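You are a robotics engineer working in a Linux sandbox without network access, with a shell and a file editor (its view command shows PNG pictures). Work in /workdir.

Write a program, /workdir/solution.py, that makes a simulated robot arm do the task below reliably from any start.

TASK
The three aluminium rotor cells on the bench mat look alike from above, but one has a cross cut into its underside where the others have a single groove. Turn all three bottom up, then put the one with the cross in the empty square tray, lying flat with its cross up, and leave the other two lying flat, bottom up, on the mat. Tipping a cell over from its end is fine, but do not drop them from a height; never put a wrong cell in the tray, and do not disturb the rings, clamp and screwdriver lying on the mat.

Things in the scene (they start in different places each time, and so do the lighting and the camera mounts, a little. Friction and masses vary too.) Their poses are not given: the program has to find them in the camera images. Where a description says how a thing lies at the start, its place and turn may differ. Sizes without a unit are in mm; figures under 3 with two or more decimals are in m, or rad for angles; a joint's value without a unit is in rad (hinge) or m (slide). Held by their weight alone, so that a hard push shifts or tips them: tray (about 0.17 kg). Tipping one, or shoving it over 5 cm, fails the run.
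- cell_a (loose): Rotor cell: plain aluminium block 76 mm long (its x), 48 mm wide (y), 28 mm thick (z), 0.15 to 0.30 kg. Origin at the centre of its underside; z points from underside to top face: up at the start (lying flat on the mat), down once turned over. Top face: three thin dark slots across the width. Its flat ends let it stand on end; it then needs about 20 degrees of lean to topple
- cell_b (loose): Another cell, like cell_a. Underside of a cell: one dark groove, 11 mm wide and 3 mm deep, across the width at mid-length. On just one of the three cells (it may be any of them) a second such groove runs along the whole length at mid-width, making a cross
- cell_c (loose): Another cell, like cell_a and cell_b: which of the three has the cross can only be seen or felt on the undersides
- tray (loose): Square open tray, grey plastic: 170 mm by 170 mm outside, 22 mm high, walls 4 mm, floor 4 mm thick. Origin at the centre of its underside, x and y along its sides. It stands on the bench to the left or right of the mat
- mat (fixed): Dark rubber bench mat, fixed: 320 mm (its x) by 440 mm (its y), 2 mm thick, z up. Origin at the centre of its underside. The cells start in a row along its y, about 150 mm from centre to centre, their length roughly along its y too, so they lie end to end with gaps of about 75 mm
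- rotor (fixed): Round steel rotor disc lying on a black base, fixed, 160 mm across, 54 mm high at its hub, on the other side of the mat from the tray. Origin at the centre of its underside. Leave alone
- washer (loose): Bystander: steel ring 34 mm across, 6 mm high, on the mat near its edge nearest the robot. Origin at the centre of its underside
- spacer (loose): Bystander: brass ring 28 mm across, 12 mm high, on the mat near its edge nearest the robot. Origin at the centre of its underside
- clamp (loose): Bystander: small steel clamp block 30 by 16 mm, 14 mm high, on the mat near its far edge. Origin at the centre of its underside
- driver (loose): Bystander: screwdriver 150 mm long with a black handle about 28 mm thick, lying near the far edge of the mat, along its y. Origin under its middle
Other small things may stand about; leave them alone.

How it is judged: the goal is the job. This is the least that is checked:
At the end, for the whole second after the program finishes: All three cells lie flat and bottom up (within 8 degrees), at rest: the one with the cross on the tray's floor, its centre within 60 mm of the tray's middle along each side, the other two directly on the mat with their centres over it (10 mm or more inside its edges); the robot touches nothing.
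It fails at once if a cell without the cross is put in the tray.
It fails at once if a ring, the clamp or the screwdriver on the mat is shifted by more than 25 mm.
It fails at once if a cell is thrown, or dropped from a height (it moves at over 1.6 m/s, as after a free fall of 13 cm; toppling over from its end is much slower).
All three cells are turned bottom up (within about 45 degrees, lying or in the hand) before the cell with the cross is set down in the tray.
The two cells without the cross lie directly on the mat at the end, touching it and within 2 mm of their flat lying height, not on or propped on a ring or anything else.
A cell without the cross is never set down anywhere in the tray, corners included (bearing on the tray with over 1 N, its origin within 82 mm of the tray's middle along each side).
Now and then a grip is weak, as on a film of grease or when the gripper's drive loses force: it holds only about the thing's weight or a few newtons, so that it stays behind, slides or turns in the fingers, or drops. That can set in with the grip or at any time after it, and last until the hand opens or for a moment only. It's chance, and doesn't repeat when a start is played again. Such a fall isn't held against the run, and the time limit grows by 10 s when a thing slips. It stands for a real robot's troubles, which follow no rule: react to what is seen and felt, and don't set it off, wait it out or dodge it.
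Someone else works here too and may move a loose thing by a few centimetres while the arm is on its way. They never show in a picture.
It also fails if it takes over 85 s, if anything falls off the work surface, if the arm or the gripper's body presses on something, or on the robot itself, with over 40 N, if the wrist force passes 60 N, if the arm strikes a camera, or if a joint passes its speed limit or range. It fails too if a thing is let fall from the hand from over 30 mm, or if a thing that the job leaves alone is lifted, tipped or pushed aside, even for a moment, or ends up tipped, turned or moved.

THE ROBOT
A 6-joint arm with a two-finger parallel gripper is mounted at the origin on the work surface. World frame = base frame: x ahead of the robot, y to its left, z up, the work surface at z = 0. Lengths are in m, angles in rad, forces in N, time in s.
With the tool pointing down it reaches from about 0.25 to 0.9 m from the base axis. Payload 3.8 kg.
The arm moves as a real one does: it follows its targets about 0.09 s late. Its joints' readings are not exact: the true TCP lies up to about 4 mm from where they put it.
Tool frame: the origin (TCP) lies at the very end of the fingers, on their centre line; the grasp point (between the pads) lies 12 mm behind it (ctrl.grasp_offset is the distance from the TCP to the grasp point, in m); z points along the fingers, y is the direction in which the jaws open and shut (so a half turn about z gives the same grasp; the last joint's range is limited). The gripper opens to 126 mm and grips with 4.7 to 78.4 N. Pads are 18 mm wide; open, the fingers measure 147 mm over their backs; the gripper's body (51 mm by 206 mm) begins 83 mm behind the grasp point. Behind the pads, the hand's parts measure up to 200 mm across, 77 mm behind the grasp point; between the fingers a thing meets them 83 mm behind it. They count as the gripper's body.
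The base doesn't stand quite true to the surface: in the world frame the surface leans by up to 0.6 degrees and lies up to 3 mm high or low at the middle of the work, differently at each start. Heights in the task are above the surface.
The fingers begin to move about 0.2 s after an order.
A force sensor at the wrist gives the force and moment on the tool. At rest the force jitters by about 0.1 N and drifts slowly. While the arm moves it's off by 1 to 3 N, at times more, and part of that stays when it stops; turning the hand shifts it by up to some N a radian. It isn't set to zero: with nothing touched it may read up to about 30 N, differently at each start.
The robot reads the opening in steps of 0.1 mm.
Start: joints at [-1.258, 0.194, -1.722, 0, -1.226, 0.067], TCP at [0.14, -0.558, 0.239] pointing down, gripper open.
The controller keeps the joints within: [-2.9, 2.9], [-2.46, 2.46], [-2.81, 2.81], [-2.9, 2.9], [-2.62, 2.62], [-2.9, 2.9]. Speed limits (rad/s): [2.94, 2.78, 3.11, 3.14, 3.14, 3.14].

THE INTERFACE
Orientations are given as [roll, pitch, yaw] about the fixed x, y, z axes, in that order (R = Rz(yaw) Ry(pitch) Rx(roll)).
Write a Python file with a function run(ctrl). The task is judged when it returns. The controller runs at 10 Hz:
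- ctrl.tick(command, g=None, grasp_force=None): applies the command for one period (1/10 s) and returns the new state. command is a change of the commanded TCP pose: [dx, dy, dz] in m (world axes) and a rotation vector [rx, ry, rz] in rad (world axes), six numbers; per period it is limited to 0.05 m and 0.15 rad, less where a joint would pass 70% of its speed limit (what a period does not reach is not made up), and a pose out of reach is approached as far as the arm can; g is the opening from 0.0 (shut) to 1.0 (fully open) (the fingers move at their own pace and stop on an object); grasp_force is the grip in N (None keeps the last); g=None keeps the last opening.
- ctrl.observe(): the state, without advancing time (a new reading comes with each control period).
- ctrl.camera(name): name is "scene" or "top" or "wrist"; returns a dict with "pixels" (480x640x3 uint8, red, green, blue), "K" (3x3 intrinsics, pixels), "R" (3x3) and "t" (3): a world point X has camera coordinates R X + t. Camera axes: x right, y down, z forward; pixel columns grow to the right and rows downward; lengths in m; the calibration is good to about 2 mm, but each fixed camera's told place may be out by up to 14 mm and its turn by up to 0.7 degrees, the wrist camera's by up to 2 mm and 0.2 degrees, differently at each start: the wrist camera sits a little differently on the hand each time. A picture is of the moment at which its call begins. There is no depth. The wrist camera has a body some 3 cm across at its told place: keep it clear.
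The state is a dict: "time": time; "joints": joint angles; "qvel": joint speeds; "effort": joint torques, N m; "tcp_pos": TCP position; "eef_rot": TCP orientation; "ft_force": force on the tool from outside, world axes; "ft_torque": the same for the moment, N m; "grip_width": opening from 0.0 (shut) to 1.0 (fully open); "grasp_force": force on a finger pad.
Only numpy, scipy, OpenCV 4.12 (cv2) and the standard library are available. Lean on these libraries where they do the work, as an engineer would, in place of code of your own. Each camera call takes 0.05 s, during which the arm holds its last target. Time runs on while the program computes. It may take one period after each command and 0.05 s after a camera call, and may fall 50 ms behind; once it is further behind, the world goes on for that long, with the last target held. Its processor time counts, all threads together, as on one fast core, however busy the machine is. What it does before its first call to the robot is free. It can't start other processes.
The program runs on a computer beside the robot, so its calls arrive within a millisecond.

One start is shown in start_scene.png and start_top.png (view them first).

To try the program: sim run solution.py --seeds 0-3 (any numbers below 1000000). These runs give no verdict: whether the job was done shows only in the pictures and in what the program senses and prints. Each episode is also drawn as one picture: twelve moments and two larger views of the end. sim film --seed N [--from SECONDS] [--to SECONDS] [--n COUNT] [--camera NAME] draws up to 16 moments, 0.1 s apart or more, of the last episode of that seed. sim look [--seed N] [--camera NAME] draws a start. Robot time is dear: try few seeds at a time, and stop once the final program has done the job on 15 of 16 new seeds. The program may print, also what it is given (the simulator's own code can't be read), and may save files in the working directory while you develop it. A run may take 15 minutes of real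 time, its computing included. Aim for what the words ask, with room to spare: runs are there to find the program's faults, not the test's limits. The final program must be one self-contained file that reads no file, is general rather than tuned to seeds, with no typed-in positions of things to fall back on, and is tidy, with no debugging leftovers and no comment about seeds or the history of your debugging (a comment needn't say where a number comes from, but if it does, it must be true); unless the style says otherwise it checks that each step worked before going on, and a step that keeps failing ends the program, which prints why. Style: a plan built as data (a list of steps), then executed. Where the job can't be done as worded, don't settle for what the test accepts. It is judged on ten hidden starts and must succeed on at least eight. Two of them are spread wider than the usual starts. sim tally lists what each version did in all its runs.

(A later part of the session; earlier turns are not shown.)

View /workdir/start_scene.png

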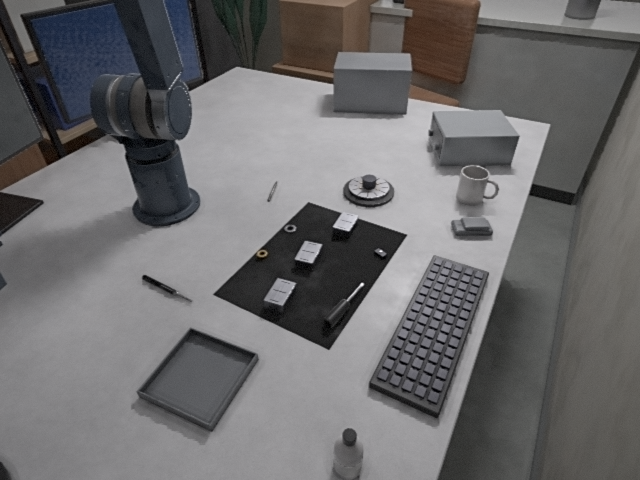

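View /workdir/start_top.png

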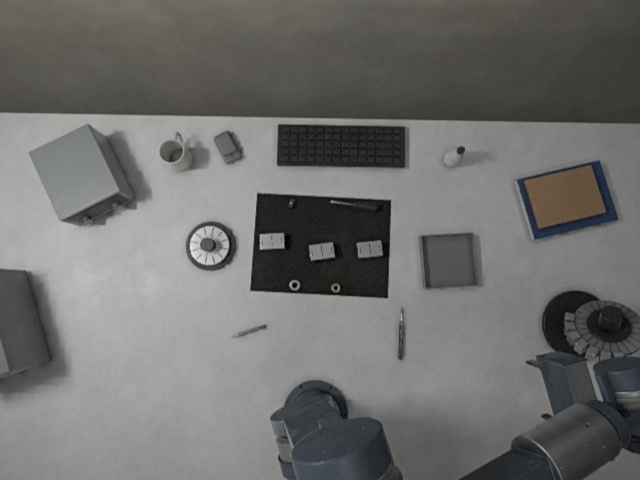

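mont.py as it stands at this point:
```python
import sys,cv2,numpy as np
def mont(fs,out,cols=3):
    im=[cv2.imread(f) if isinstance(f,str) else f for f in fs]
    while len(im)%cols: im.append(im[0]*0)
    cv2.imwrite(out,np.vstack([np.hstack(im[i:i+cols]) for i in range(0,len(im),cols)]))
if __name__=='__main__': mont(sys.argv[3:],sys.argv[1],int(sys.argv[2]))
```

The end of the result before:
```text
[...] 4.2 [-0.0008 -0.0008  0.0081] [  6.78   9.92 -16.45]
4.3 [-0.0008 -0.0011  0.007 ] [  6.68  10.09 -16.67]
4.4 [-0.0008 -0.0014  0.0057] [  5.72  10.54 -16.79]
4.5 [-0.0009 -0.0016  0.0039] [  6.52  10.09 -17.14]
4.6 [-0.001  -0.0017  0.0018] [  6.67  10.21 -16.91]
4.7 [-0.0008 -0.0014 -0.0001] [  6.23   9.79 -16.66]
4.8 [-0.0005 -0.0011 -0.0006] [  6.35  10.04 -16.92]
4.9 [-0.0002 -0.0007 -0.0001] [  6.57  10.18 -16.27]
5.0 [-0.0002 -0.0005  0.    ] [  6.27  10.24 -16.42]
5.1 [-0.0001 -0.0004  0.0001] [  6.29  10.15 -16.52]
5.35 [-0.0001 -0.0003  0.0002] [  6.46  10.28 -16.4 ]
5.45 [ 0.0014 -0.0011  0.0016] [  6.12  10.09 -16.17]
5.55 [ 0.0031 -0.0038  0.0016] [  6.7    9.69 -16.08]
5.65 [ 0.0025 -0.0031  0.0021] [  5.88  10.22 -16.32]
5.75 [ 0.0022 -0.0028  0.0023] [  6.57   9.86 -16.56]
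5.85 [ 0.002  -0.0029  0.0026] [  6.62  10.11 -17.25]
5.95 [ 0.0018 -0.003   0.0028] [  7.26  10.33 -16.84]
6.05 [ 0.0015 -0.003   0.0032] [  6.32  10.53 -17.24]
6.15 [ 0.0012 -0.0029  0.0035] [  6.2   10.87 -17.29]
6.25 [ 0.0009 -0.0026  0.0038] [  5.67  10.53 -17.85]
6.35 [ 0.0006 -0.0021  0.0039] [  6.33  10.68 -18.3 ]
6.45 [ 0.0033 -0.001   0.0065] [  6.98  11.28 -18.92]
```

```bash
cd /workdir; python3 -c "
import cv2;from mont import mont
print(cv2.imread('pics/look_1.png').shape)
mont([cv2.resize(cv2.imread(f'pics/look_{i}.png')[100:370,130:530],None,fx=1.6,fy=1.6,interpolation=cv2.INTER_CUBIC) for i in range(1,13)],'d/m.png',3)"
```

View /workdir/d/m.png

```text
(480, 640, 3)
```

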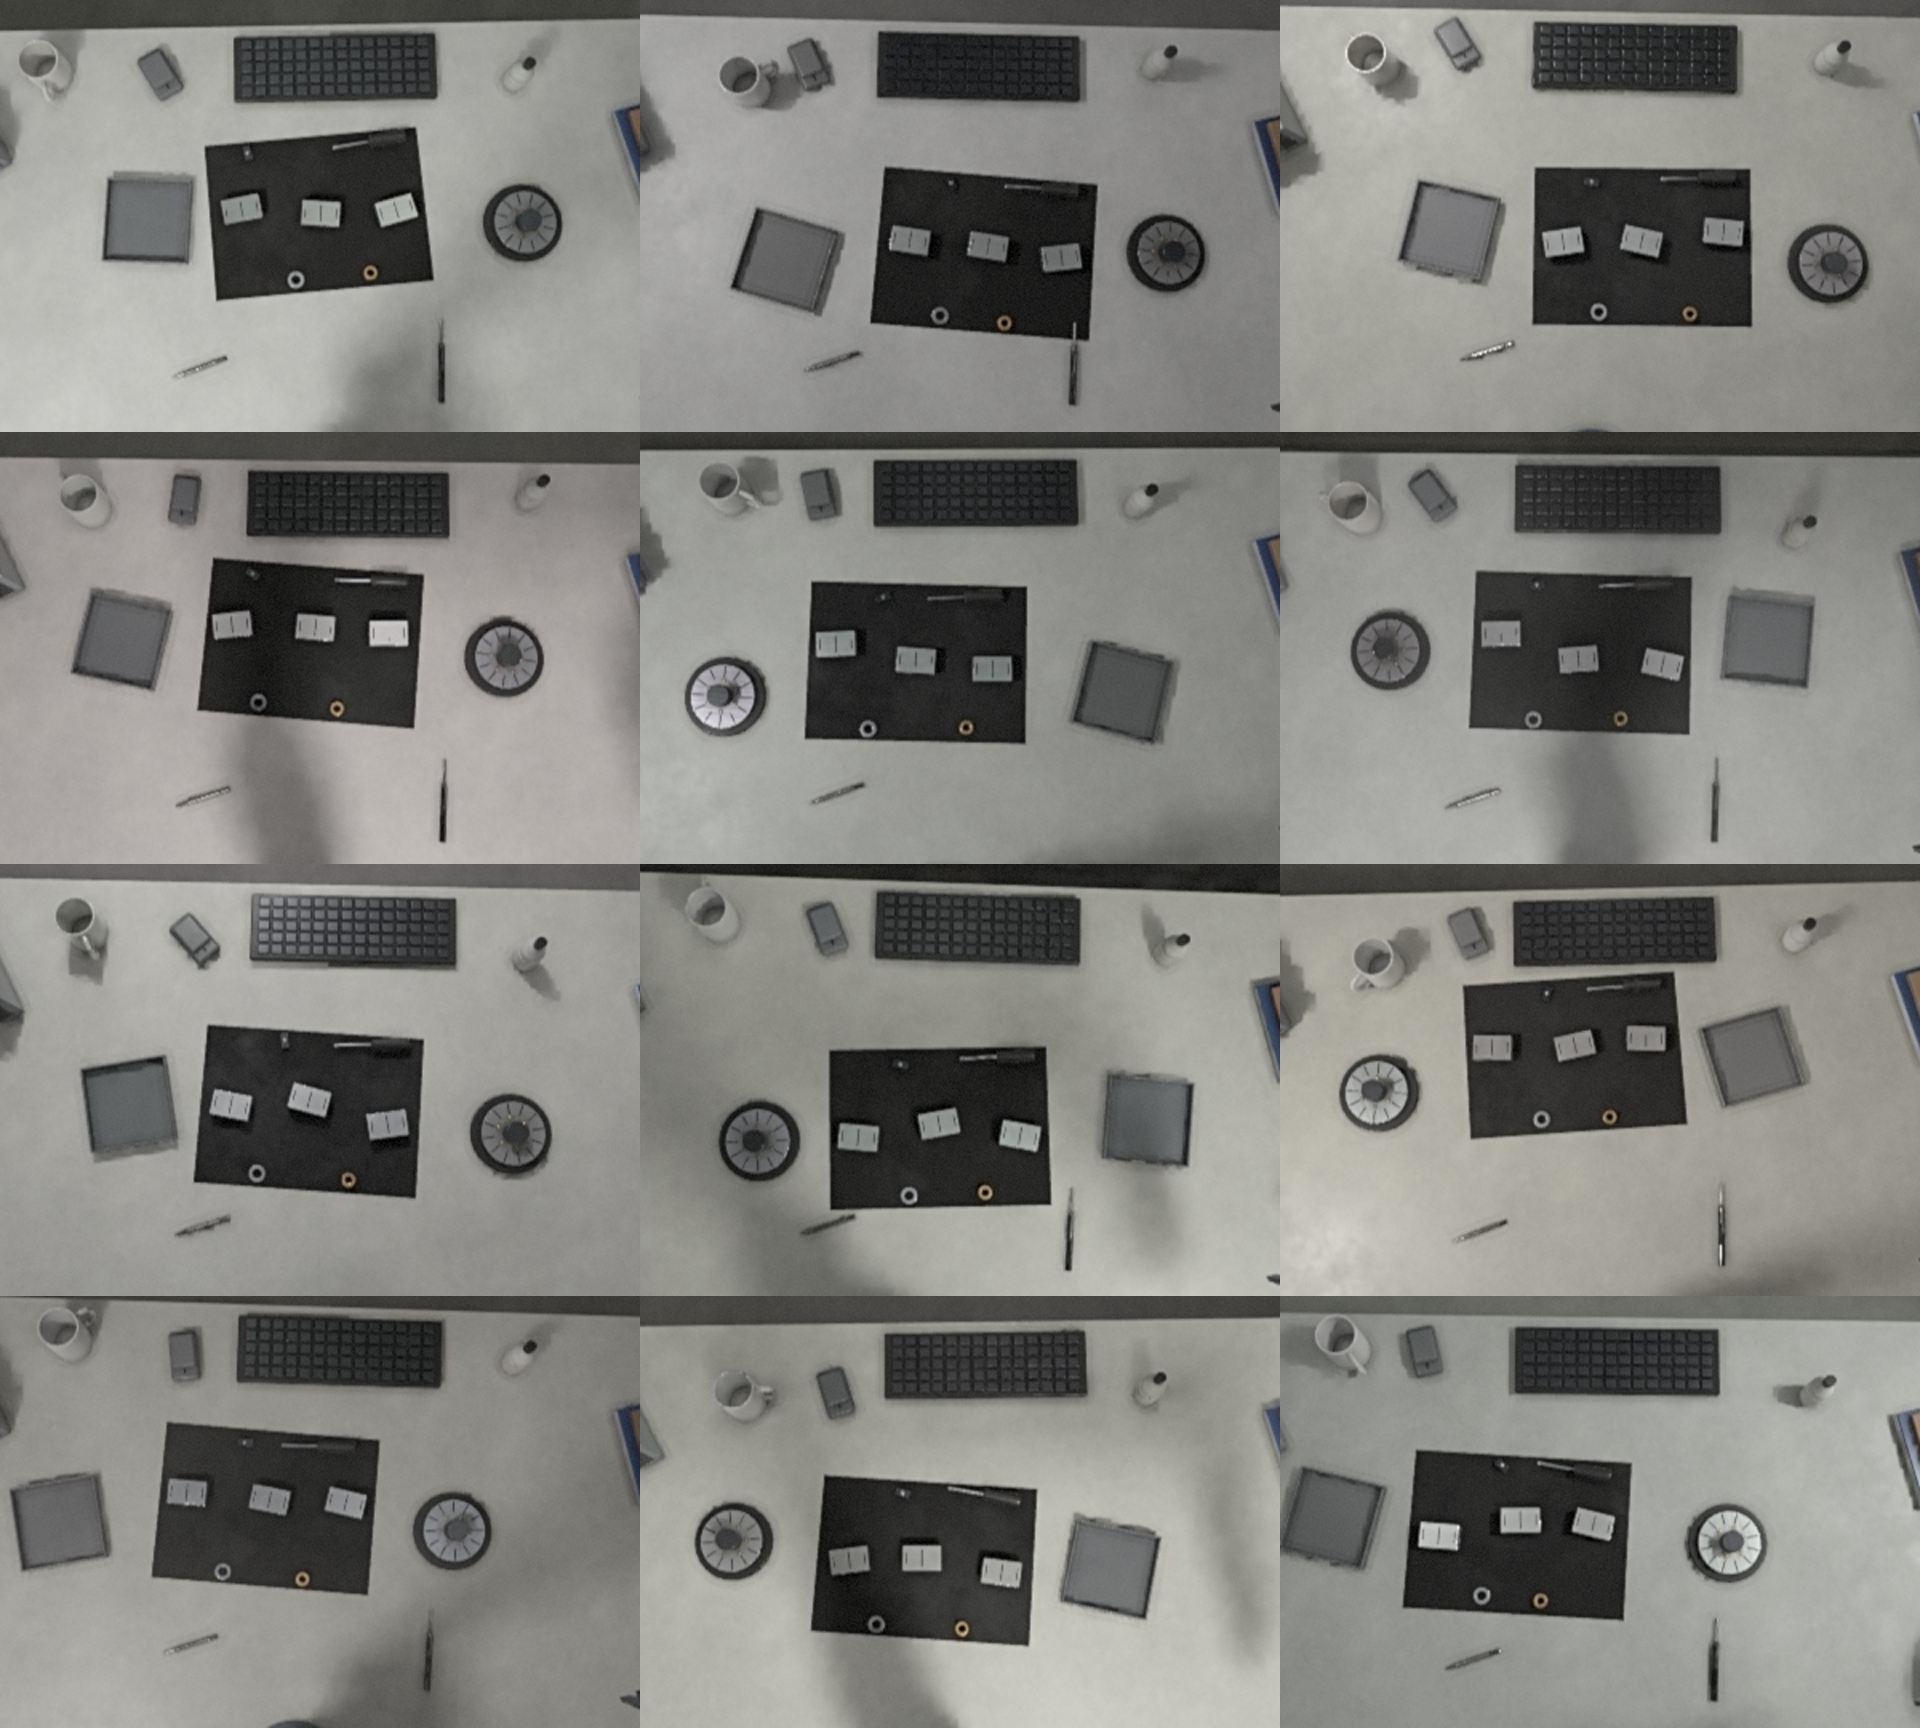

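```bash
cd /workdir; cat > k2.py <<'E'
import pickle,numpy as np,cv2
from scipy.spatial.transform import Rotation as Ro
from scipy.optimize import least_squares
from mont import mont
log,pics=pickle.load(open('d/probe.pkl','rb'))
for t,n,c,s in pics:
    if n=='wrist':
        R=Ro.from_euler('xyz',s['eef_rot']);print(t,R.inv().apply(-c['R'].T@c['t']-s['tcp_pos']).round(5),Ro.from_matrix(R.inv().as_matrix()@c['R'].T).as_euler('xyz',degrees=True).round(3))
P=np.array([[0,0,0],[0,.0154,.3096],[0,0,.4598],[0,0,.5157],[0,0,0],[0,-.054,.3479]])
def fk(q,sg=(1,1,-1,1,-1,1)):
    R=np.eye(3);x=np.zeros(3)
    for i,ax in enumerate('zyyzyz'):
        x=x+R@P[i]; R=R@Ro.from_euler(ax,q[i]*sg[i]).as_matrix()
    return x,R@np.diag([-1,-1,1])
print(fk(log[0][0]['joints'])[0],log[0][0]['tcp_pos'])
def ik(p,R,q0): 
    def f(q): x,M=fk(q); return np.r_[x-p,Ro.from_matrix(M@R.T).as_rotvec()]
    return least_squares(f,q0).x
for side in (-1,1):
 for x in (.42,.6):
  for y in (-.2,0,.2):
    o=[]
    for tilt in (-45,45,-55,55):
        R=(Ro.from_euler('x',tilt,degrees=True)*Ro.from_euler('xyz',[np.pi,0,side*np.pi/2])).as_matrix()
        o.append(ik(np.array([x,y,.02]),R,[0,.3,-2,0,-1,-side*1.5])[2:].round(2))
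    print(side,x,y,*o)
ims=[]
for t,box in (('d',(130,0)),('b',(160,70)),('c',(150,170)),('c',(210,40)),('d',(160,220)),('a',(160,20))):
    im=cv2.imread(f'd/p_{t}_wrist.png')[box[1]:box[1]+170,box[0]:box[0]+200]
    ims.append(cv2.resize((255*(im/255)**.6).astype('uint8'),None,fx=3,fy=3,interpolation=cv2.INTER_CUBIC))
mont(ims,'d/m.png')
E
python3 k2.py
```

View /workdir/d/m.png

```text
s [ 0.07117  0.02004 -0.1793 ] [-1.3801e+01  4.8000e-02  8.9974e+01]
a [ 0.07136  0.02026 -0.17946] [-1.3769e+01  5.9000e-02  8.9973e+01]
b [ 0.07137  0.02004 -0.17961] [-1.3764e+01  5.0000e-02  8.9973e+01]
c [ 0.07154  0.02008 -0.17975] [-1.3792e+01  2.7000e-02  8.9993e+01]
d [ 0.07139  0.02011 -0.17957] [-1.3758e+01  6.4000e-02  8.9969e+01]
[ 0.13995737 -0.55772229  0.23811424] [ 0.13993724 -0.55772503  0.23816706]
-1 0.42 -0.2 [-2.34 -1.12 -0.9   2.66] [-1.73  0.55 -1.37  0.51] [-2.32 -1.19 -1.04  2.83] [-1.64  0.6  -1.52  0.46]
-1 0.42 0 [-2.17 -0.73 -1.09  2.71] [-2.03  0.75 -1.16  0.58] [-2.11 -0.77 -1.23  2.8 ] [-1.96  0.81 -1.3   0.48]
-1 0.42 0.2 [-1.84 -0.49 -1.31  2.74] [-2.16  1.03 -0.96  0.7 ] [-1.75 -0.53 -1.46  2.79] [-2.13  1.12 -1.11  0.52]
-1 0.6 -0.2 [-1.9  -1.01 -0.98  2.43] [-1.34  0.63 -1.46  0.72] [-1.89 -1.12 -1.11  2.58] [-1.24  0.71 -1.61  0.68]
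-1 0.6 0 [-1.76 -0.77 -1.17  2.5 ] [-1.62  0.78 -1.25  0.79] [-1.71 -0.86 -1.31  2.59] [-1.55  0.87 -1.38  0.7 ]
-1 0.6 0.2 [-1.46 -0.59 -1.4   2.54] [-1.73  0.95 -1.06  0.9 ] [-1.37 -0.67 -1.54  2.58] [-1.7   1.07 -1.18  0.75]
1 0.42 -0.2 [-2.34 -1.12 -0.9  -0.48] [-1.73  0.55 -1.37 -2.63] [-2.32 -1.19 -1.04 -0.31] [-1.64  0.6  -1.52 -2.68]
1 0.42 0 [-2.17 -0.73 -1.09 -0.43] [-2.03  0.75 -1.16 -2.56] [-2.11 -0.77 -1.23 -0.34] [-1.96  0.81 -1.3  -2.66]
1 0.42 0.2 [-1.84 -0.49 -1.31 -0.4 ] [-2.16  1.03 -0.96 -2.45] [-1.75 -0.53 -1.46 -0.36] [-2.13  1.12 -1.11 -2.62]
1 0.6 -0.2 [-1.9  -1.01 -0.98 -0.71] [-1.34  0.63 -1.46 -2.42] [-1.89 -1.12 -1.11 -0.56] [-1.24  0.71 -1.61 -2.46]
1 0.6 0 [-1.76 -0.77 -1.17 -0.64] [-1.62  0.78 -1.25 -2.35] [-1.71 -0.86 -1.31 -0.55] [-1.55  0.87 -1.38 -2.44]
1 0.6 0.2 [-1.46 -0.59 -1.4  -0.61] [-1.73  0.95 -1.06 -2.24] [-1.37 -0.67 -1.54 -0.56] [-1.7   1.07 -1.18 -2.39]
```

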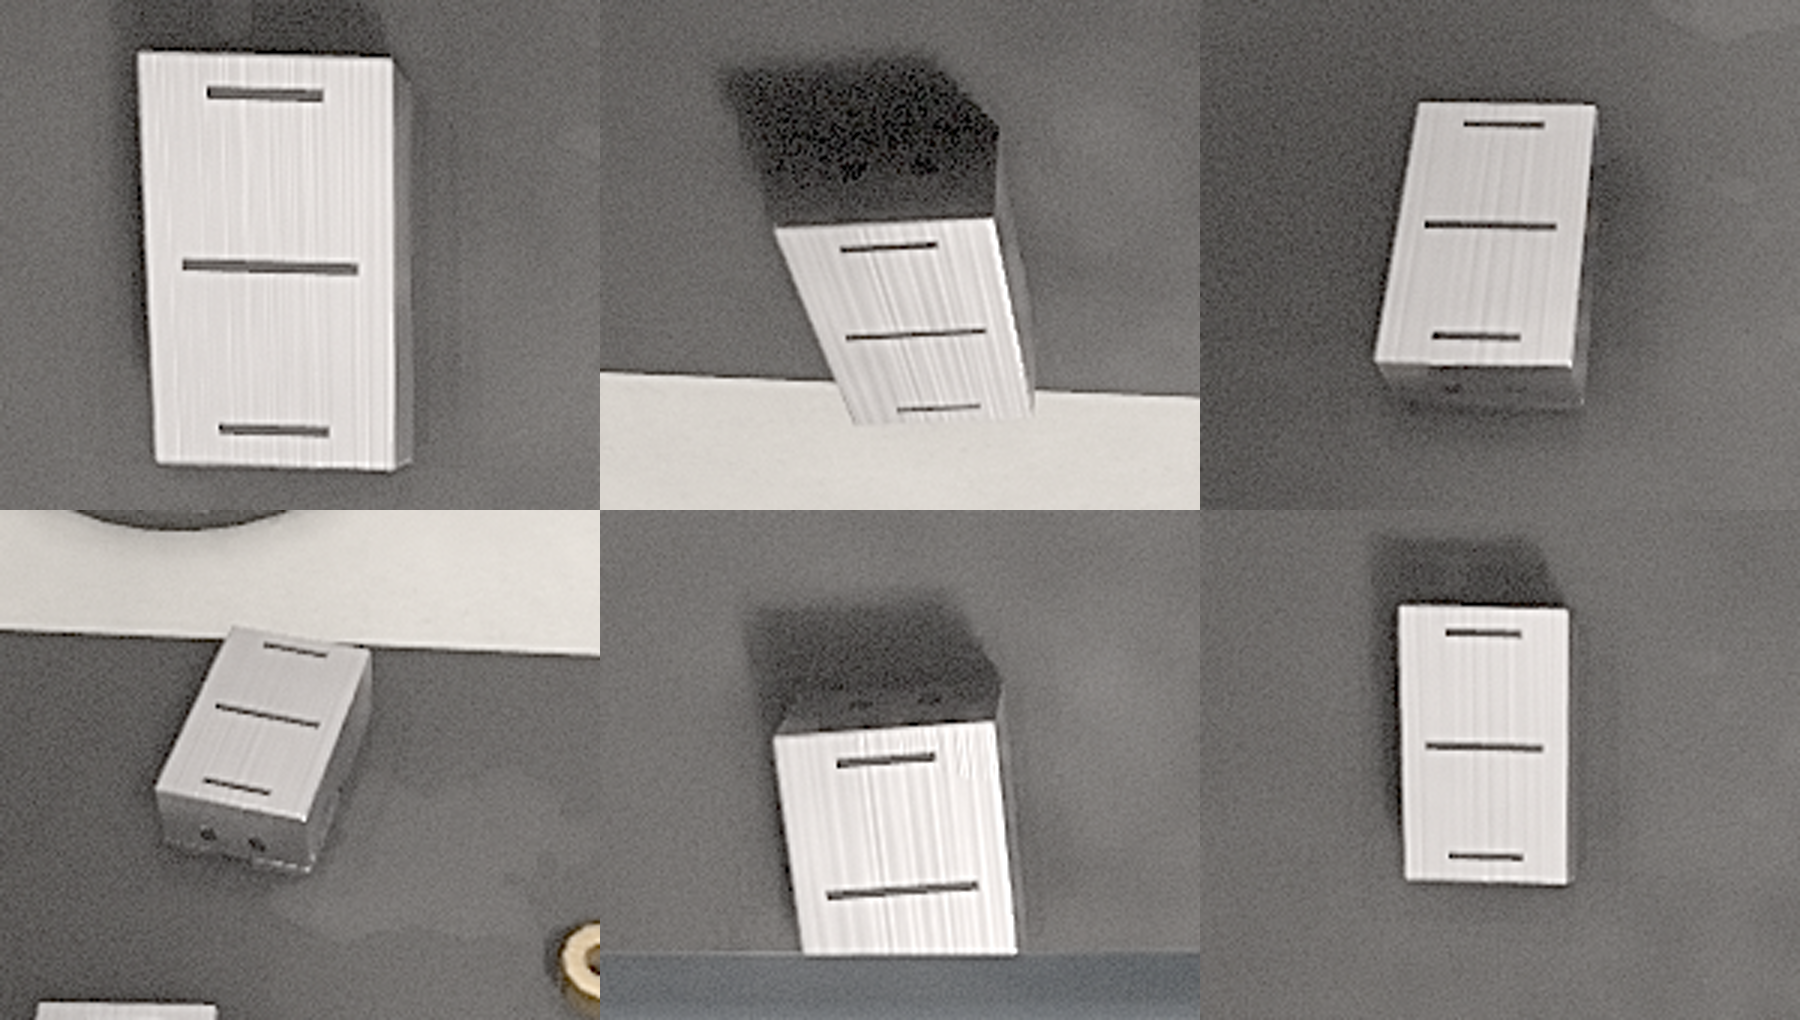

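```bash
cd /workdir; cat > solution.py <<'E'
"""Turn three rotor cells bottom up and put the one with the cross in the tray.

A cell is turned over in two quarter turns. The hand, leaning to one side, grips it across its
width, swings to the other side and stands it on end; it lets go, swings back and does the same
again. Things are found by fitting the outline and markings of their upward face to a picture.
Every step starts from a fresh look, so it can be repeated after a slip or if a thing was moved.
"""
from collections import namedtuple
from dataclasses import dataclass

import cv2
import numpy as np
from scipy import fft
from scipy.optimize import least_squares
from scipy.spatial.transform import Rotation

cv2.setNumThreads(1)

# The job (m)
CELL_LENGTH, CELL_WIDTH, CELL_THICKNESS = 0.076, 0.048, 0.028
CELL_PITCH = 0.150
GROOVE_WIDTH = 0.011
MAT_THICKNESS = 0.002
TRAY_SIZE, TRAY_HEIGHT, TRAY_FLOOR = 0.170, 0.022, 0.004

# The hand (m, rad, N, s)
PERIOD = 0.1
FULL_OPENING = 0.126
JAW_PLAY = 0.026                        # opening beyond the width to be gripped
GRIP_FORCE = 20.0
TOUCH_FORCE, BUMP_FORCE = 5.0, 15.0
WORK_YAW = np.pi / 2                    # jaws along x, camera on the left of the hand
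PICK_LEAN = np.radians(42)              # a positive lean brings the camera's side down
PLACE_LEAN = PICK_LEAN - np.pi / 2
MAX_PICK_SKEW = np.radians(32)          # from WORK_YAW, for a leaning grip
GRIP_HEIGHT = 0.020                     # least height of the grasp point over a cell's lowest face
SPEED, CARRY_SPEED, NEAR_SPEED, TOUCH_SPEED = 0.40, 0.25, 0.07, 0.02
TURN_SPEED = 1.35
SWING_CLEARANCE = 0.010
CARRY_CLEARANCE = 0.058
LOOK_HEIGHT, SURVEY_HEIGHT = 0.135, 0.41

ATTEMPTS = 4


class StepFailed(Exception):
    """A step did not have the effect it should have had."""


def wrap(angle, about, period=np.pi):
    """The angle, give or take whole periods, that is nearest to `about`."""
    return about + (angle - about + period / 2) % period - period / 2


def heading(yaw):
    return np.array([np.cos(yaw), np.sin(yaw), 0.0])


def at_height(point, z):
    return np.array([point[0], point[1], z])


# ---------------------------------------------------------------- vision

GRID = 128
GRID_AXIS = np.arange(GRID) - GRID // 2
SEARCH_YAWS = np.radians(np.arange(0, 180, 5))


class Face:
    """The upward rectangle of a thing: length along its yaw, width across, height over its base.

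    `marks` are dark rectangles (offset along the length, length, width), `shade` is +1 for a face
    lighter than its surroundings and -1 for a darker one, `step` the spacing of its search grid.
    """

    def __init__(self, name, length, width, height, marks=(), shade=1, step=0.002):
        self.name, self.length, self.width, self.height = name, length, width, height
        self.marks, self.shade, self.step = marks, shade, step
        self.points, self.normals = self._edges()
        self.spectra = np.array([self._spectrum(yaw) for yaw in SEARCH_YAWS], np.complex64)

    def covers(self, points):
        """Which points of the face's plane lie on its unmarked part."""
        u, v = points[:, 0], np.abs(points[:, 1])
        inside = (np.abs(u) < self.length / 2) & (v < self.width / 2)
        for offset, length, width in self.marks:
            inside &= (np.abs(u - offset) > length / 2) | (v > width / 2)
        return inside

    def _edges(self):
        """Points along every edge, with the normals that lead to the lighter side."""
        points, normals = [], []
        for offset, length, width in ((0, self.length, self.width), *self.marks):
            for normal, reach, span in (((1, 0, 0), length, width), ((0, 1, 0), width, length)):
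                count = int(span / self.step)
                along = (np.arange(count) - (count - 1) / 2) * self.step
                line = np.outer(along, np.cross((0, 0, 1), normal)) + (offset, 0, 0)
                for side in (-0.5, 0.5):
                    points.append(line + side * reach * np.array(normal))
                    normals.append(np.tile(normal, (count, 1)))
        points, normals = np.vstack(points), np.vstack(normals)
        rise = 1.0 * self.covers(points + 1e-4 * normals) - self.covers(points - 1e-4 * normals)
        return points[rise != 0], (self.shade * rise[:, None] * normals)[rise != 0]

    def _spectrum(self, yaw):
        """Conjugate spectrum of the edge normals, as complex numbers, turned by yaw."""
        place = (self.points[:, 0] + 1j * self.points[:, 1]) * np.exp(1j * yaw) / self.step
        normal = (self.normals[:, 0] + 1j * self.normals[:, 1]) * np.exp(1j * yaw)
        wave = 2j * np.pi * fft.fftfreq(GRID)
        return (np.exp(np.outer(wave, place.imag)) * normal.conj()) @ np.exp(np.outer(place.real, wave))


FLAT = (CELL_LENGTH, CELL_WIDTH, CELL_THICKNESS)
ACROSS, ALONG = (0, GROOVE_WIDTH, CELL_WIDTH), (0, CELL_LENGTH, GROOVE_WIDTH)
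TOP = Face("top", *FLAT, marks=((-0.031, 0.002, 0.022), (0, 0.002, 0.034), (0.031, 0.002, 0.022)))
GROOVE = Face("groove", *FLAT, marks=(ACROSS,))
CROSS = Face("cross", *FLAT, marks=(ACROSS, ALONG))
END = Face("end", CELL_THICKNESS, CELL_WIDTH, CELL_LENGTH)
SIDE = Face("side", CELL_THICKNESS, CELL_LENGTH, CELL_WIDTH)
MAT = Face("mat", 0.440, 0.320, 0.0, shade=-1, step=0.008)
TRAY = Face("tray", TRAY_SIZE, TRAY_SIZE, TRAY_HEIGHT, shade=-1, step=0.0035)
CELL_FACES = (TOP, GROOVE, CROSS, END, SIDE)
UNDERSIDES = (GROOVE, CROSS)


@dataclass
class Sighting:
    face: Face
    centre: np.ndarray      # middle of the upward face
    yaw: float
    tilt: float             # from level
    match: float            # share of the edge points in view that were found
    evidence: float         # edge points found less those missed

    @property
    def base(self):
        """Height of what the thing stands on."""
        return self.centre[2] - self.face.height

    def local(self, point):
        """A point's offset along and across the face."""
        return Rotation.from_euler("z", -self.yaw).apply(point - self.centre)[:2]


class View:
    """One calibrated picture."""

    def __init__(self, shot):
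        grey = cv2.cvtColor(shot["pixels"], cv2.COLOR_RGB2GRAY).astype(np.float32)
        self.grey = cv2.GaussianBlur(grey, (0, 0), 0.8)
        self.K, self.R, self.t = (np.asarray(shot[key], float) for key in "KRt")
        self.matrix = self.K @ np.c_[self.R, self.t]
        self.clear = np.zeros(grey.shape, np.uint8)
        self.clear[3:-3, 3:-3] = 1

    def project(self, points):
        pixels = points @ self.matrix[:, :3].T + self.matrix[:, 3]
        return pixels[:, :2] / pixels[:, 2:]

    def hide(self, corners):
        """Ignore the part of the picture behind a convex body."""
        cv2.fillConvexPoly(self.clear, cv2.convexHull(self.project(corners).astype(np.int32)), 0)

    def aim(self):
        """Where the camera's axis meets the work surface."""
        eye, axis = -self.R.T @ self.t, self.R[2]
        return eye - axis * eye[2] / axis[2]

    def find(self, faces, near, radius, least_match, avoid=()):
        """Best sighting of one of the faces on a thing standing within radius of `near`, or None."""
        guesses = sorted((self._search(face, near, radius, avoid) for face in faces),
                         key=lambda guess: -guess.evidence)
        fits = [self._fit(guess) for guess in guesses[:3]]
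        return max((fit for fit in fits if fit.match >= least_match),
                   key=lambda fit: fit.evidence, default=None)

    def _search(self, face, near, radius, avoid):
        """Correlate the face's edges, at every yaw, with the picture laid onto the face's plane."""
        z, fine = near[2] + face.height, face.step / 2
        x0, y0 = near[:2] - (GRID + 0.5) * fine
        warp = self.matrix @ np.array([[fine, 0, x0], [0, fine, y0], [0, 0, z], [0, 0, 1]])
        plan, clear = (
            cv2.resize(cv2.warpPerspective(image, warp, (2 * GRID, 2 * GRID),
                                           flags=cv2.INTER_LINEAR | cv2.WARP_INVERSE_MAP),
                       (GRID, GRID), interpolation=cv2.INTER_AREA)
            for image in (self.grey, self.clear))
        plan = np.log(plan + 20)
        slope = (cv2.Sobel(plan, -1, 1, 0) + 1j * cv2.Sobel(plan, -1, 0, 1)) / 4
        slope *= cv2.erode(clear, None, borderValue=0) / (np.abs(slope) + 0.12)
        scores = fft.ifft2(face.spectra * fft.fft2(slope.astype(np.complex64))).real

        x, y = np.meshgrid(near[0] + GRID_AXIS * face.step, near[1] + GRID_AXIS * face.step)
        allowed = np.hypot(x - near[0], y - near[1]) <= radius
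        for other in avoid:
            allowed &= np.hypot(x - other[0], y - other[1]) > CELL_WIDTH * 0.8
        turn, row, column = np.unravel_index(np.argmax(scores * allowed), scores.shape)
        score, count = scores[turn, row, column], len(face.points)
        return Sighting(face, np.array([x[row, column], y[row, column], z]), SEARCH_YAWS[turn],
                        0.0, score / count, score - 0.3 * count)

    def _fit(self, guess):
        """Pull the face's edge points onto the edges in the picture."""
        face = guess.face
        start = np.r_[guess.centre, guess.yaw, 0, 0]
        stiffness = np.array([0, 0, 60, 0, 8, 8]) * (1 if face in CELL_FACES else 100)

        def pixels(pose, points):
            return self.project(Rotation.from_euler("ZYX", pose[3:]).apply(points) + pose[:3])

        def edges(pose, reach):
            at = pixels(pose, face.points)
            tangent = pixels(pose, face.points + 1e-3 * np.cross((0, 0, 1), face.normals)) - at
            normal = tangent[:, ::-1] * (-1, 1) / np.linalg.norm(tangent, axis=1, keepdims=True)
            return (at, normal, *self._edge_offsets(at, normal, reach))

        def residuals(pose, points, targets, normal):
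            return np.r_[np.sum((pixels(pose, points) - targets) * normal, axis=1),
                         stiffness * (pose - start)]

        pose = start
        for reach in (9, 5, 3):
            at, normal, offset, found, _ = edges(pose, reach)
            if found.sum() < 12:
                break
            targets = at + offset[:, None] * normal
            pose = least_squares(residuals, pose, loss="cauchy", f_scale=reach / 5, max_nfev=6,
                                 x_scale=(1, 1, 3, 20, 60, 60),
                                 args=(face.points[found], targets[found], normal[found])).x
        _, _, offset, found, in_view = edges(pose, 3)
        hits = np.sum(found & (np.abs(offset) < 1.5))
        expected = max(in_view.sum(), 0.5 * len(face.points))
        return Sighting(face, pose[:3], pose[3], np.hypot(*pose[4:]), hits / expected,
                        2 * hits - expected)

    def _edge_offsets(self, at, normal, reach):
        """Per point: pixels to the steepest rise along its normal, is that an edge, is it in view."""
        offsets = np.arange(-reach - 1, reach + 1.01, 0.5)
        where = (at[:, None] + offsets[:, None] * normal[:, None]).astype(np.float32)
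        profile = cv2.remap(self.grey, where, None, cv2.INTER_LINEAR)
        in_view = cv2.remap(self.clear, where, None, cv2.INTER_NEAREST).all(axis=1)
        rise = profile[:, 4:] - profile[:, :-4]
        peak = np.clip(rise.argmax(axis=1), 1, rise.shape[1] - 2)
        rows = np.arange(len(at))
        before, best, after = (rise[rows, peak + shift] for shift in (-1, 0, 1))
        fraction = np.clip((after - before) / np.maximum(2 * (2 * best - before - after), 1e-6), -1, 1)
        strong = best > 4 + 0.06 * profile[rows, peak + 2]
        return offsets[peak + 2] + 0.5 * fraction, strong & in_view, in_view


# ---------------------------------------------------------------- motion

def box_corners(xs, ys, zs):
    return np.array(np.meshgrid(xs, ys, zs)).reshape(3, -1).T


class Arm:
    """Drives the hand's pose: grasp point x, y, z, then yaw, then lean about the jaws' axis."""

    def __init__(self, ctrl):
        self.ctrl = ctrl
        self.state = ctrl.observe()
        self.held = None                # width of the cell in the hand
        self.sent = self.measured()     # TCP position and rotation last commanded
        position, rotation = self.sent
        self.pose = np.r_[position - rotation.apply([0, 0, ctrl.grasp_offset]),
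                          self.state["eef_rot"][2], 0.0]

    @property
    def point(self):
        return self.pose[:3].copy()

    @property
    def opening(self):
        return self.state["grip_width"] * FULL_OPENING

    @property
    def force(self):
        return np.array(self.state["ft_force"])

    def measured(self):
        return np.array(self.state["tcp_pos"]), Rotation.from_euler("xyz", self.state["eef_rot"])

    def tick(self, pose=None, opening=None):
        if pose is not None:
            self.pose = pose
        rotation = Rotation.from_euler("xyz", [np.pi, self.pose[4], self.pose[3]])
        position = self.pose[:3] + rotation.apply([0, 0, self.ctrl.grasp_offset])
        command = np.r_[position - self.sent[0], (rotation * self.sent[1].inv()).as_rotvec()]
        g = None if opening is None else opening / FULL_OPENING
        self.state = self.ctrl.tick(command, g, GRIP_FORCE)
        self.sent = position, rotation
        if self.held and self.opening < self.held - 0.008:
            self.held = None
            raise StepFailed("the cell slipped out of the fingers")

    def move(self, point, yaw=None, lean=None, speed=SPEED, hop=0.0, opening=None):
        """Go smoothly to a pose, arching upward by `hop`; back away from anything in the way."""
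        start, rest_force = self.pose, self.force
        change = np.r_[point, start[3] if yaw is None else yaw, start[4] if lean is None else lean] - start
        distance, angle = np.linalg.norm(change[:3]), np.linalg.norm(change[3:])
        cruise = max(distance / speed, angle / TURN_SPEED)
        ramp = min(0.4, max(cruise, 0.2))
        count = int(np.ceil((cruise + ramp) / PERIOD))
        times = (np.arange(count) + 0.5) * PERIOD
        pace = np.minimum(np.minimum(times, times[::-1]), ramp)
        trail = [start, start]
        for share in np.cumsum(pace) / pace.sum():
            trail.append(start + share * change + (0, 0, hop * np.sin(np.pi * share), 0, 0))
            self.tick(trail[-1], opening)
            if np.linalg.norm(self.force - rest_force) > BUMP_FORCE + 4 * angle * share:
                self.tick(trail[-3])
                raise StepFailed("the hand ran into something")

    def settle(self):
        """Come to rest, and make up any motion that the controller cut short."""
        for _ in range(4):
            self.tick()
            self.tick()
            position, rotation = self.measured()
            shortfall = np.linalg.norm(position - self.sent[0])
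            if shortfall < 0.004 and (rotation * self.sent[1].inv()).magnitude() < 0.015:
                return
            if np.abs(self.state["qvel"]).max() < 0.05:
                self.sent = position, rotation
                self.tick()
        raise StepFailed("the arm did not reach its pose")

    def lower(self, z, speed):
        """Go straight down to z, or until something is touched; tells whether it was."""
        rest_force = self.force
        waits = 0
        while waits < 2:
            drop = np.clip(self.pose[2] - z, 0, speed * PERIOD)
            waits += drop < 1e-6
            self.tick(self.pose - (0, 0, drop, 0, 0))
            if self.force[2] - rest_force[2] > TOUCH_FORCE:
                lag = max(self.measured()[0][2] - self.sent[0][2], 0)
                self.tick(self.pose + (0, 0, lag, 0, 0))
                return True
        return False

    def grip(self, width):
        for _ in range(12):
            before = self.opening
            self.tick(opening=0.0)
            if self.state["grasp_force"] > 1 and before - self.opening < 0.0005:
                break
            if self.opening < width - 0.008:
                break
        if abs(self.opening - width) > 0.004:
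            raise StepFailed(f"the jaws closed to {1000 * self.opening:.0f} mm, not {1000 * width:.0f} mm")
        self.held = width

    def open(self, opening):
        self.held = None
        for _ in range(10):
            self.tick(opening=opening)
            if self.opening > opening - 0.008:
                return
        raise StepFailed("the jaws did not open")

    def look(self):
        """The wrist camera's view, without the parts that the hand and a held cell cover."""
        view = View(self.ctrl.camera("wrist"))
        view.clear[int(view.K[1, 2] + 0.28 * view.K[1, 1]):] = 0
        position, rotation = self.measured()
        half = self.opening / 2
        bodies = [box_corners((-0.013, 0.013), (side * (half - 0.002), side * (half + 0.018)), (-0.085, 0.003))
                  for side in (-1, 1)]
        if self.held:
            bodies.append(box_corners((-0.044, 0.044), (-half - 0.002, half + 0.002), (-0.024, 0.014)))
        for corners in bodies:
            view.hide(position + rotation.apply(corners))
        return view


# ---------------------------------------------------------------- the job

@dataclass
class Cell:
    name: str
    spot: np.ndarray = None     # its own place on the mat's centre line
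    place: np.ndarray = None    # where it was last known to be
    face: Face = None           # the face last seen upward


class Job:
    def __init__(self, ctrl):
        self.ctrl = ctrl
        self.arm = Arm(ctrl)
        self.cells = [Cell("right cell"), Cell("middle cell"), Cell("left cell")]
        self.mat = self.tray = self.crossed = None
        self.in_hand = None

    # Steps: each returns only once it has seen that its goal is met, or raises StepFailed.

    def survey(self):
        """Find the mat and tray from overhead, then the mat and cells from the wrist."""
        overhead = View(self.ctrl.camera("top"))
        rough = overhead.find([MAT], overhead.aim(), 0.25, 0.5)
        if rough is None:
            raise StepFailed("the overhead camera shows no mat")
        beside = heading(rough.yaw) * (MAT.length / 2 + 0.8 * TRAY_SIZE)
        trays = [overhead.find([TRAY], rough.centre + side * beside, 0.11, 0.3) for side in (-1, 1)]
        self.tray = max(filter(None, trays), key=lambda tray: tray.evidence, default=None)
        if self.tray is None:
            raise StepFailed("the overhead camera shows no tray")

        self.arm.move(at_height(rough.centre, SURVEY_HEIGHT) + 0.03 * heading(WORK_YAW), WORK_YAW, 0.0,
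                      opening=FULL_OPENING)
        self.arm.settle()
        view = self.arm.look()
        self.mat = view.find([MAT], rough.centre, 0.06, 0.5)
        if self.mat is None:
            raise StepFailed("the wrist camera shows no mat")
        self.tray.centre[:2] += (self.mat.centre - rough.centre)[:2]
        row = heading(wrap(self.mat.yaw, WORK_YAW))
        for index, cell in enumerate(self.cells):
            cell.spot = at_height(self.mat.centre + (index - 1) * CELL_PITCH * row, MAT_THICKNESS)
            seen = view.find([TOP], cell.spot, 0.08, 0.5)
            cell.place = cell.spot if seen is None else at_height(seen.centre, MAT_THICKNESS)

    def turn_over(self, cell):
        """Get a cell to lie flat and bottom up near its spot on the mat."""
        for _ in range(5):
            seen = self.inspect(cell)
            along, across = np.abs(self.mat.local(seen.centre) - self.mat.local(cell.spot))
            if seen.face in UNDERSIDES:
                if self.lies_level(seen, MAT_THICKNESS) and max(along, across) < 0.04:
                    return
            elif (self.lies_level(seen, MAT_THICKNESS) and max(along, across) < 0.07
                  and abs(wrap(seen.yaw, WORK_YAW) - WORK_YAW) < MAX_PICK_SKEW):
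                self.roll(cell, seen)
                continue
            self.pick_from_above(cell, seen)
            self.carry(cell.spot, WORK_YAW)
            self.set_down(cell.spot[2] + self.grip_height(seen.face))
        raise StepFailed(f"the {cell.name} was not yet seen lying bottom up")

    def identify(self):
        """Pick out the one cell with the cross."""
        if sum(cell.face is CROSS for cell in self.cells) != 1:
            for cell in self.cells:
                self.turn_over(cell)
        crossed = [cell for cell in self.cells if cell.face is CROSS]
        if len(crossed) != 1:
            raise StepFailed(f"{len(crossed)} cells show a cross")
        self.crossed = crossed[0]

    def put_in_tray(self):
        """Get the cell with the cross to lie cross up on the tray's floor."""
        cell = self.crossed
        for _ in range(3):
            seen = self.inspect(cell)
            if seen.face is not CROSS:
                self.turn_over(cell)
                continue
            if np.abs(self.tray.local(seen.centre)).max() < 0.045 and self.lies_level(seen, TRAY_FLOOR):
                return
            floor = self.pick_from_above(cell, seen) + TRAY_FLOOR - MAT_THICKNESS
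            self.hover_over_tray()
            self.set_down(floor + self.grip_height(CROSS))
        raise StepFailed("the cell with the cross was not yet seen lying in the tray")

    def check_mat(self):
        """See that the other two cells still lie bottom up on the mat, and put right any that doesn't."""
        for cell in self.cells:
            if cell is not self.crossed:
                self.turn_over(cell)

    # Looking

    def find_cell(self, cell, faces, near, radius):
        others = [other.place for other in self.cells if other is not cell]
        seen = self.arm.look().find(faces, near, radius, 0.62, others)
        if seen is not None:
            cell.face = seen.face
            cell.place = at_height(seen.centre, cell.place[2])
        return seen

    def inspect(self, cell):
        """Look down on a cell; if it is not where it was left, look around there."""
        last = cell.place
        for dx, dy in ((0, 0), (0, 0.09), (0, -0.09), (0.08, 0), (-0.08, 0)):
            near = last + (dx, dy, 0)
            self.arm.move(at_height(near, LOOK_HEIGHT), WORK_YAW, 0.0, opening=CELL_WIDTH + 2 * JAW_PLAY)
            self.arm.settle()
            seen = self.find_cell(cell, CELL_FACES, near, 0.08)
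            if seen is not None:
                return seen
        raise StepFailed(f"the {cell.name} is nowhere to be seen")

    @staticmethod
    def lies_level(seen, floor):
        return seen.tilt < np.radians(7) and abs(seen.base - floor) < 0.014

    # Handling

    @staticmethod
    def grip_height(face):
        return max(face.height / 2, GRIP_HEIGHT)

    def pick(self, cell, seen, lean):
        """Hover over a cell, look again in case it has moved, go down and grip; gives the floor's height."""
        arm, face = self.arm, seen.face
        azimuth = np.arctan2(seen.centre[1], seen.centre[0])
        yaw = wrap(seen.yaw, WORK_YAW if lean else azimuth + np.radians(60))
        for _ in range(3):
            hover = seen.centre + (0, 0, 0.030 if lean else 0.045)
            arm.move(hover, yaw, lean, opening=face.width + JAW_PLAY)
            arm.settle()
            seen = self.find_cell(cell, [face], at_height(seen.centre, seen.base), 0.06)
            if seen is None:
                raise StepFailed(f"lost sight of the {cell.name}")
            yaw = wrap(seen.yaw, yaw)
            if np.linalg.norm((seen.centre - hover)[:2]) < 0.012:
                break
        else:
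            raise StepFailed(f"the {cell.name} keeps moving")
        arm.move(seen.centre + (0, 0, 0.022), yaw)
        if arm.lower(seen.base + self.grip_height(face), NEAR_SPEED):
            arm.tick(arm.pose + (0, 0, 0.003, 0, 0))
            if arm.point[2] > seen.centre[2] + 0.006:
                raise StepFailed(f"the fingers landed on something at the {cell.name}")
        self.grip(cell, face)
        return seen.base

    def grip(self, cell, face):
        self.arm.grip(face.width)
        self.in_hand = cell

    def pick_from_above(self, cell, seen):
        floor = self.pick(cell, seen, 0.0)
        self.arm.move(self.arm.point + (0, 0, CARRY_CLEARANCE), speed=CARRY_SPEED)
        return floor

    def carry(self, point, yaw):
        self.arm.move(at_height(point, self.arm.point[2]), yaw, speed=CARRY_SPEED)
        self.arm.settle()

    def hover_over_tray(self):
        """Carry the held cell over the tray's middle, looking again in case the tray has moved."""
        for _ in range(3):
            aim = self.tray.centre
            azimuth = np.arctan2(aim[1], aim[0])
            self.carry(aim, wrap(self.tray.yaw, min(WORK_YAW, azimuth + np.radians(110)), np.pi / 2))
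            seen = self.arm.look().find([TRAY], at_height(aim, 0.0), 0.08, 0.3)
            if seen is None:
                raise StepFailed("the wrist camera shows no tray")
            self.tray = seen
            if np.linalg.norm((seen.centre - aim)[:2]) < 0.010:
                return
        raise StepFailed("the tray keeps moving")

    def set_down(self, z):
        """Lower the held cell until it touches, expected with the grasp point at z, and let go."""
        arm = self.arm
        approach = z + SWING_CLEARANCE
        if arm.point[2] < approach + 0.002 or not arm.lower(approach, NEAR_SPEED):
            arm.lower(z - 0.010, TOUCH_SPEED)
        self.in_hand.place, self.in_hand = at_height(arm.point, MAT_THICKNESS), None
        arm.open(arm.held + JAW_PLAY)

    def quarter_turn(self, cell, floor, height):
        """Swing the held cell onto its next face, which lies `height` from the grasp point, on its spot."""
        arm = self.arm
        arm.move(arm.point + (0, 0, SWING_CLEARANCE), speed=NEAR_SPEED)
        arm.move(at_height(cell.spot, floor + height + SWING_CLEARANCE), WORK_YAW, PLACE_LEAN,
                 speed=CARRY_SPEED, hop=0.014)
        arm.settle()
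        self.set_down(floor + height)

    def roll(self, cell, seen):
        """Roll a cell on by quarter turns: two if its top is up, otherwise one."""
        arm, face = self.arm, seen.face
        if face is TOP:
            floor = self.pick(cell, seen, PICK_LEAN)
            self.quarter_turn(cell, floor, CELL_LENGTH / 2)
            seen = self.find_cell(cell, [END], at_height(arm.point, floor), 0.02)
            if seen is None or not self.lies_level(seen, floor):
                raise StepFailed(f"the {cell.name} did not stay on its end")
        else:
            arm.move(seen.centre + (0, 0, 0.030), wrap(seen.yaw, WORK_YAW), opening=face.width + JAW_PLAY)
            arm.settle()
            arm.lower(seen.base + self.grip_height(face), NEAR_SPEED)
        yaw = wrap(seen.yaw, WORK_YAW)
        off_centre = (GRIP_HEIGHT - CELL_THICKNESS / 2) * heading(yaw)
        arm.move(at_height(seen.centre + off_centre, arm.point[2]), yaw, PICK_LEAN)
        arm.settle()
        self.grip(cell, seen.face)
        self.quarter_turn(cell, arm.point[2] - self.grip_height(seen.face), GRIP_HEIGHT)
        self.rise()

    def rise(self):
        self.arm.move(at_height(self.arm.point, max(self.arm.point[2], 0.06)))

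    def recover(self):
        """Put down whatever is still held, let go, and get clear."""
        arm = self.arm
        if arm.held:
            self.set_down(MAT_THICKNESS + GRIP_HEIGHT)
        elif self.in_hand:
            self.in_hand.place, self.in_hand = at_height(arm.point, MAT_THICKNESS), None
        arm.open(max(arm.opening, CELL_WIDTH + JAW_PLAY))
        self.rise()


Step = namedtuple("Step", "name action arguments", defaults=[()])


def build_plan(job):
    return [
        Step("survey the bench", job.survey),
        *(Step(f"turn the {cell.name} over", job.turn_over, (cell,)) for cell in job.cells),
        Step("identify the cell with the cross", job.identify),
        Step("put it in the tray", job.put_in_tray),
        Step("check the cells on the mat", job.check_mat),
    ]


def execute(job, step):
    """Do one step, trying again after a failure; tells whether it worked in the end."""
    for attempt in range(ATTEMPTS):
        try:
            if attempt:
                job.recover()
            step.action(*step.arguments)
            print(f"{job.arm.state['time']:5.1f} s  done: {step.name}")
            return True
        except StepFailed as failure:
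            print(f"{job.arm.state['time']:5.1f} s  could not {step.name}: {failure}")
    return False


def run(ctrl):
    job = Job(ctrl)
    for step in build_plan(job):
        if not execute(job, step):
            print(f"Stopped: could not {step.name} in {ATTEMPTS} attempts.")
            return
    print("Finished.")
E
cat > off0.py <<'E'
import pickle,time,numpy as np
t=time.time();from solution import *;print(time.time()-t)
log,pics=pickle.load(open('d/probe.pkl','rb'))
P={(t,n):c for t,n,c,s in pics}
def sh(s): return None if s is None else (s.face.name,(s.centre*1000).round(1),round(np.degrees(s.yaw),1),round(np.degrees(s.tilt),1),round(s.match,2),s.evidence)
v=View(P['s','top']);m=v.find([MAT],v.aim(),.25,0);print(sh(m))
for sd in(-1,1):print(sh(v.find([TRAY],m.centre+sd*heading(m.yaw)*.356,.11,0)))
for k in 'abcd':
    v=View(P[k,'wrist']);v.clear[352:]=0
    for y in(-.15,0,.15):
        t=time.time();s=v.find(CELL_FACES,m.centre+[0,y,0],.08,0);print(k,y,sh(s),round(time.time()-t,3))
E
python3 off0.py
```

```text
0.7909176349639893
('mat', array([547.2, -85.1,   0. ]), np.float64(85.0), np.float64(0.0), np.float64(1.0), np.int64(190))
('tray', array([ 536.8, -438.1,   22. ]), np.float64(33.8), np.float64(0.0), np.float64(0.15), np.int64(-134))
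('tray', array([532.1, 327.1,  22. ]), np.float64(7.1), np.float64(0.0), np.float64(0.75), np.int64(96))
a -0.15 ('end', array([-1207.7,  -166.5,    76. ]), np.float64(182.1), np.float64(0.0), np.float64(0.0), np.float64(-38.0)) 0.057
a 0 ('top', array([539. , -88.4,  31.5]), np.float64(88.6), np.float64(2.0), np.float64(1.0), np.int64(208)) 0.063
a 0.15 ('top', array([520.1,  75.5,  31.6]), np.float64(94.6), np.float64(0.6), np.float64(1.0), np.int64(208)) 0.065
b -0.15 ('end', array([ 419.2, -363.1,   76. ]), np.float64(0.0), np.float64(0.0), np.float64(0.0), np.float64(-38.0)) 0.042
b 0 ('side', array([549.2, -73.1,  48. ]), np.float64(90.0), np.float64(0.0), np.float64(0.0), np.float64(-52.0)) 0.053
b 0.15 ('top', array([521.3,  76.6,  32.6]), np.float64(94.7), np.float64(1.3), np.float64(0.83), np.int64(136)) 0.064
c -0.15 ('top', array([ 503.5, -239.5,   27.9]), np.float64(73.9), np.float64(1.2), np.float64(0.89), np.int64(162)) 0.064
c 0 ('top', array([539.2, -89.3,  31.4]), np.float64(88.4), np.float64(0.8), np.float64(1.0), np.int64(208)) 0.069
c 0.15 ('end', array([523.2,  -3.1,  76. ]), np.float64(100.0), np.float64(0.0), np.float64(0.02), np.int64(-44)) 0.05
d -0.15 ('end', array([ 547.2, -157.1,   76. ]), np.float64(5.0), np.float64(0.0), np.float64(0.0), np.float64(-38.0)) 0.063
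d 0 ('top', array([539.2, -88.6,  30.7]), np.float64(88.6), np.float64(1.8), np.float64(1.0), np.int64(208)) 0.071
d 0.15 ('top', array([520.4,  75.6,  31.6]), np.float64(94.7), np.float64(1.3), np.float64(1.0), np.int64(116)) 0.064
```

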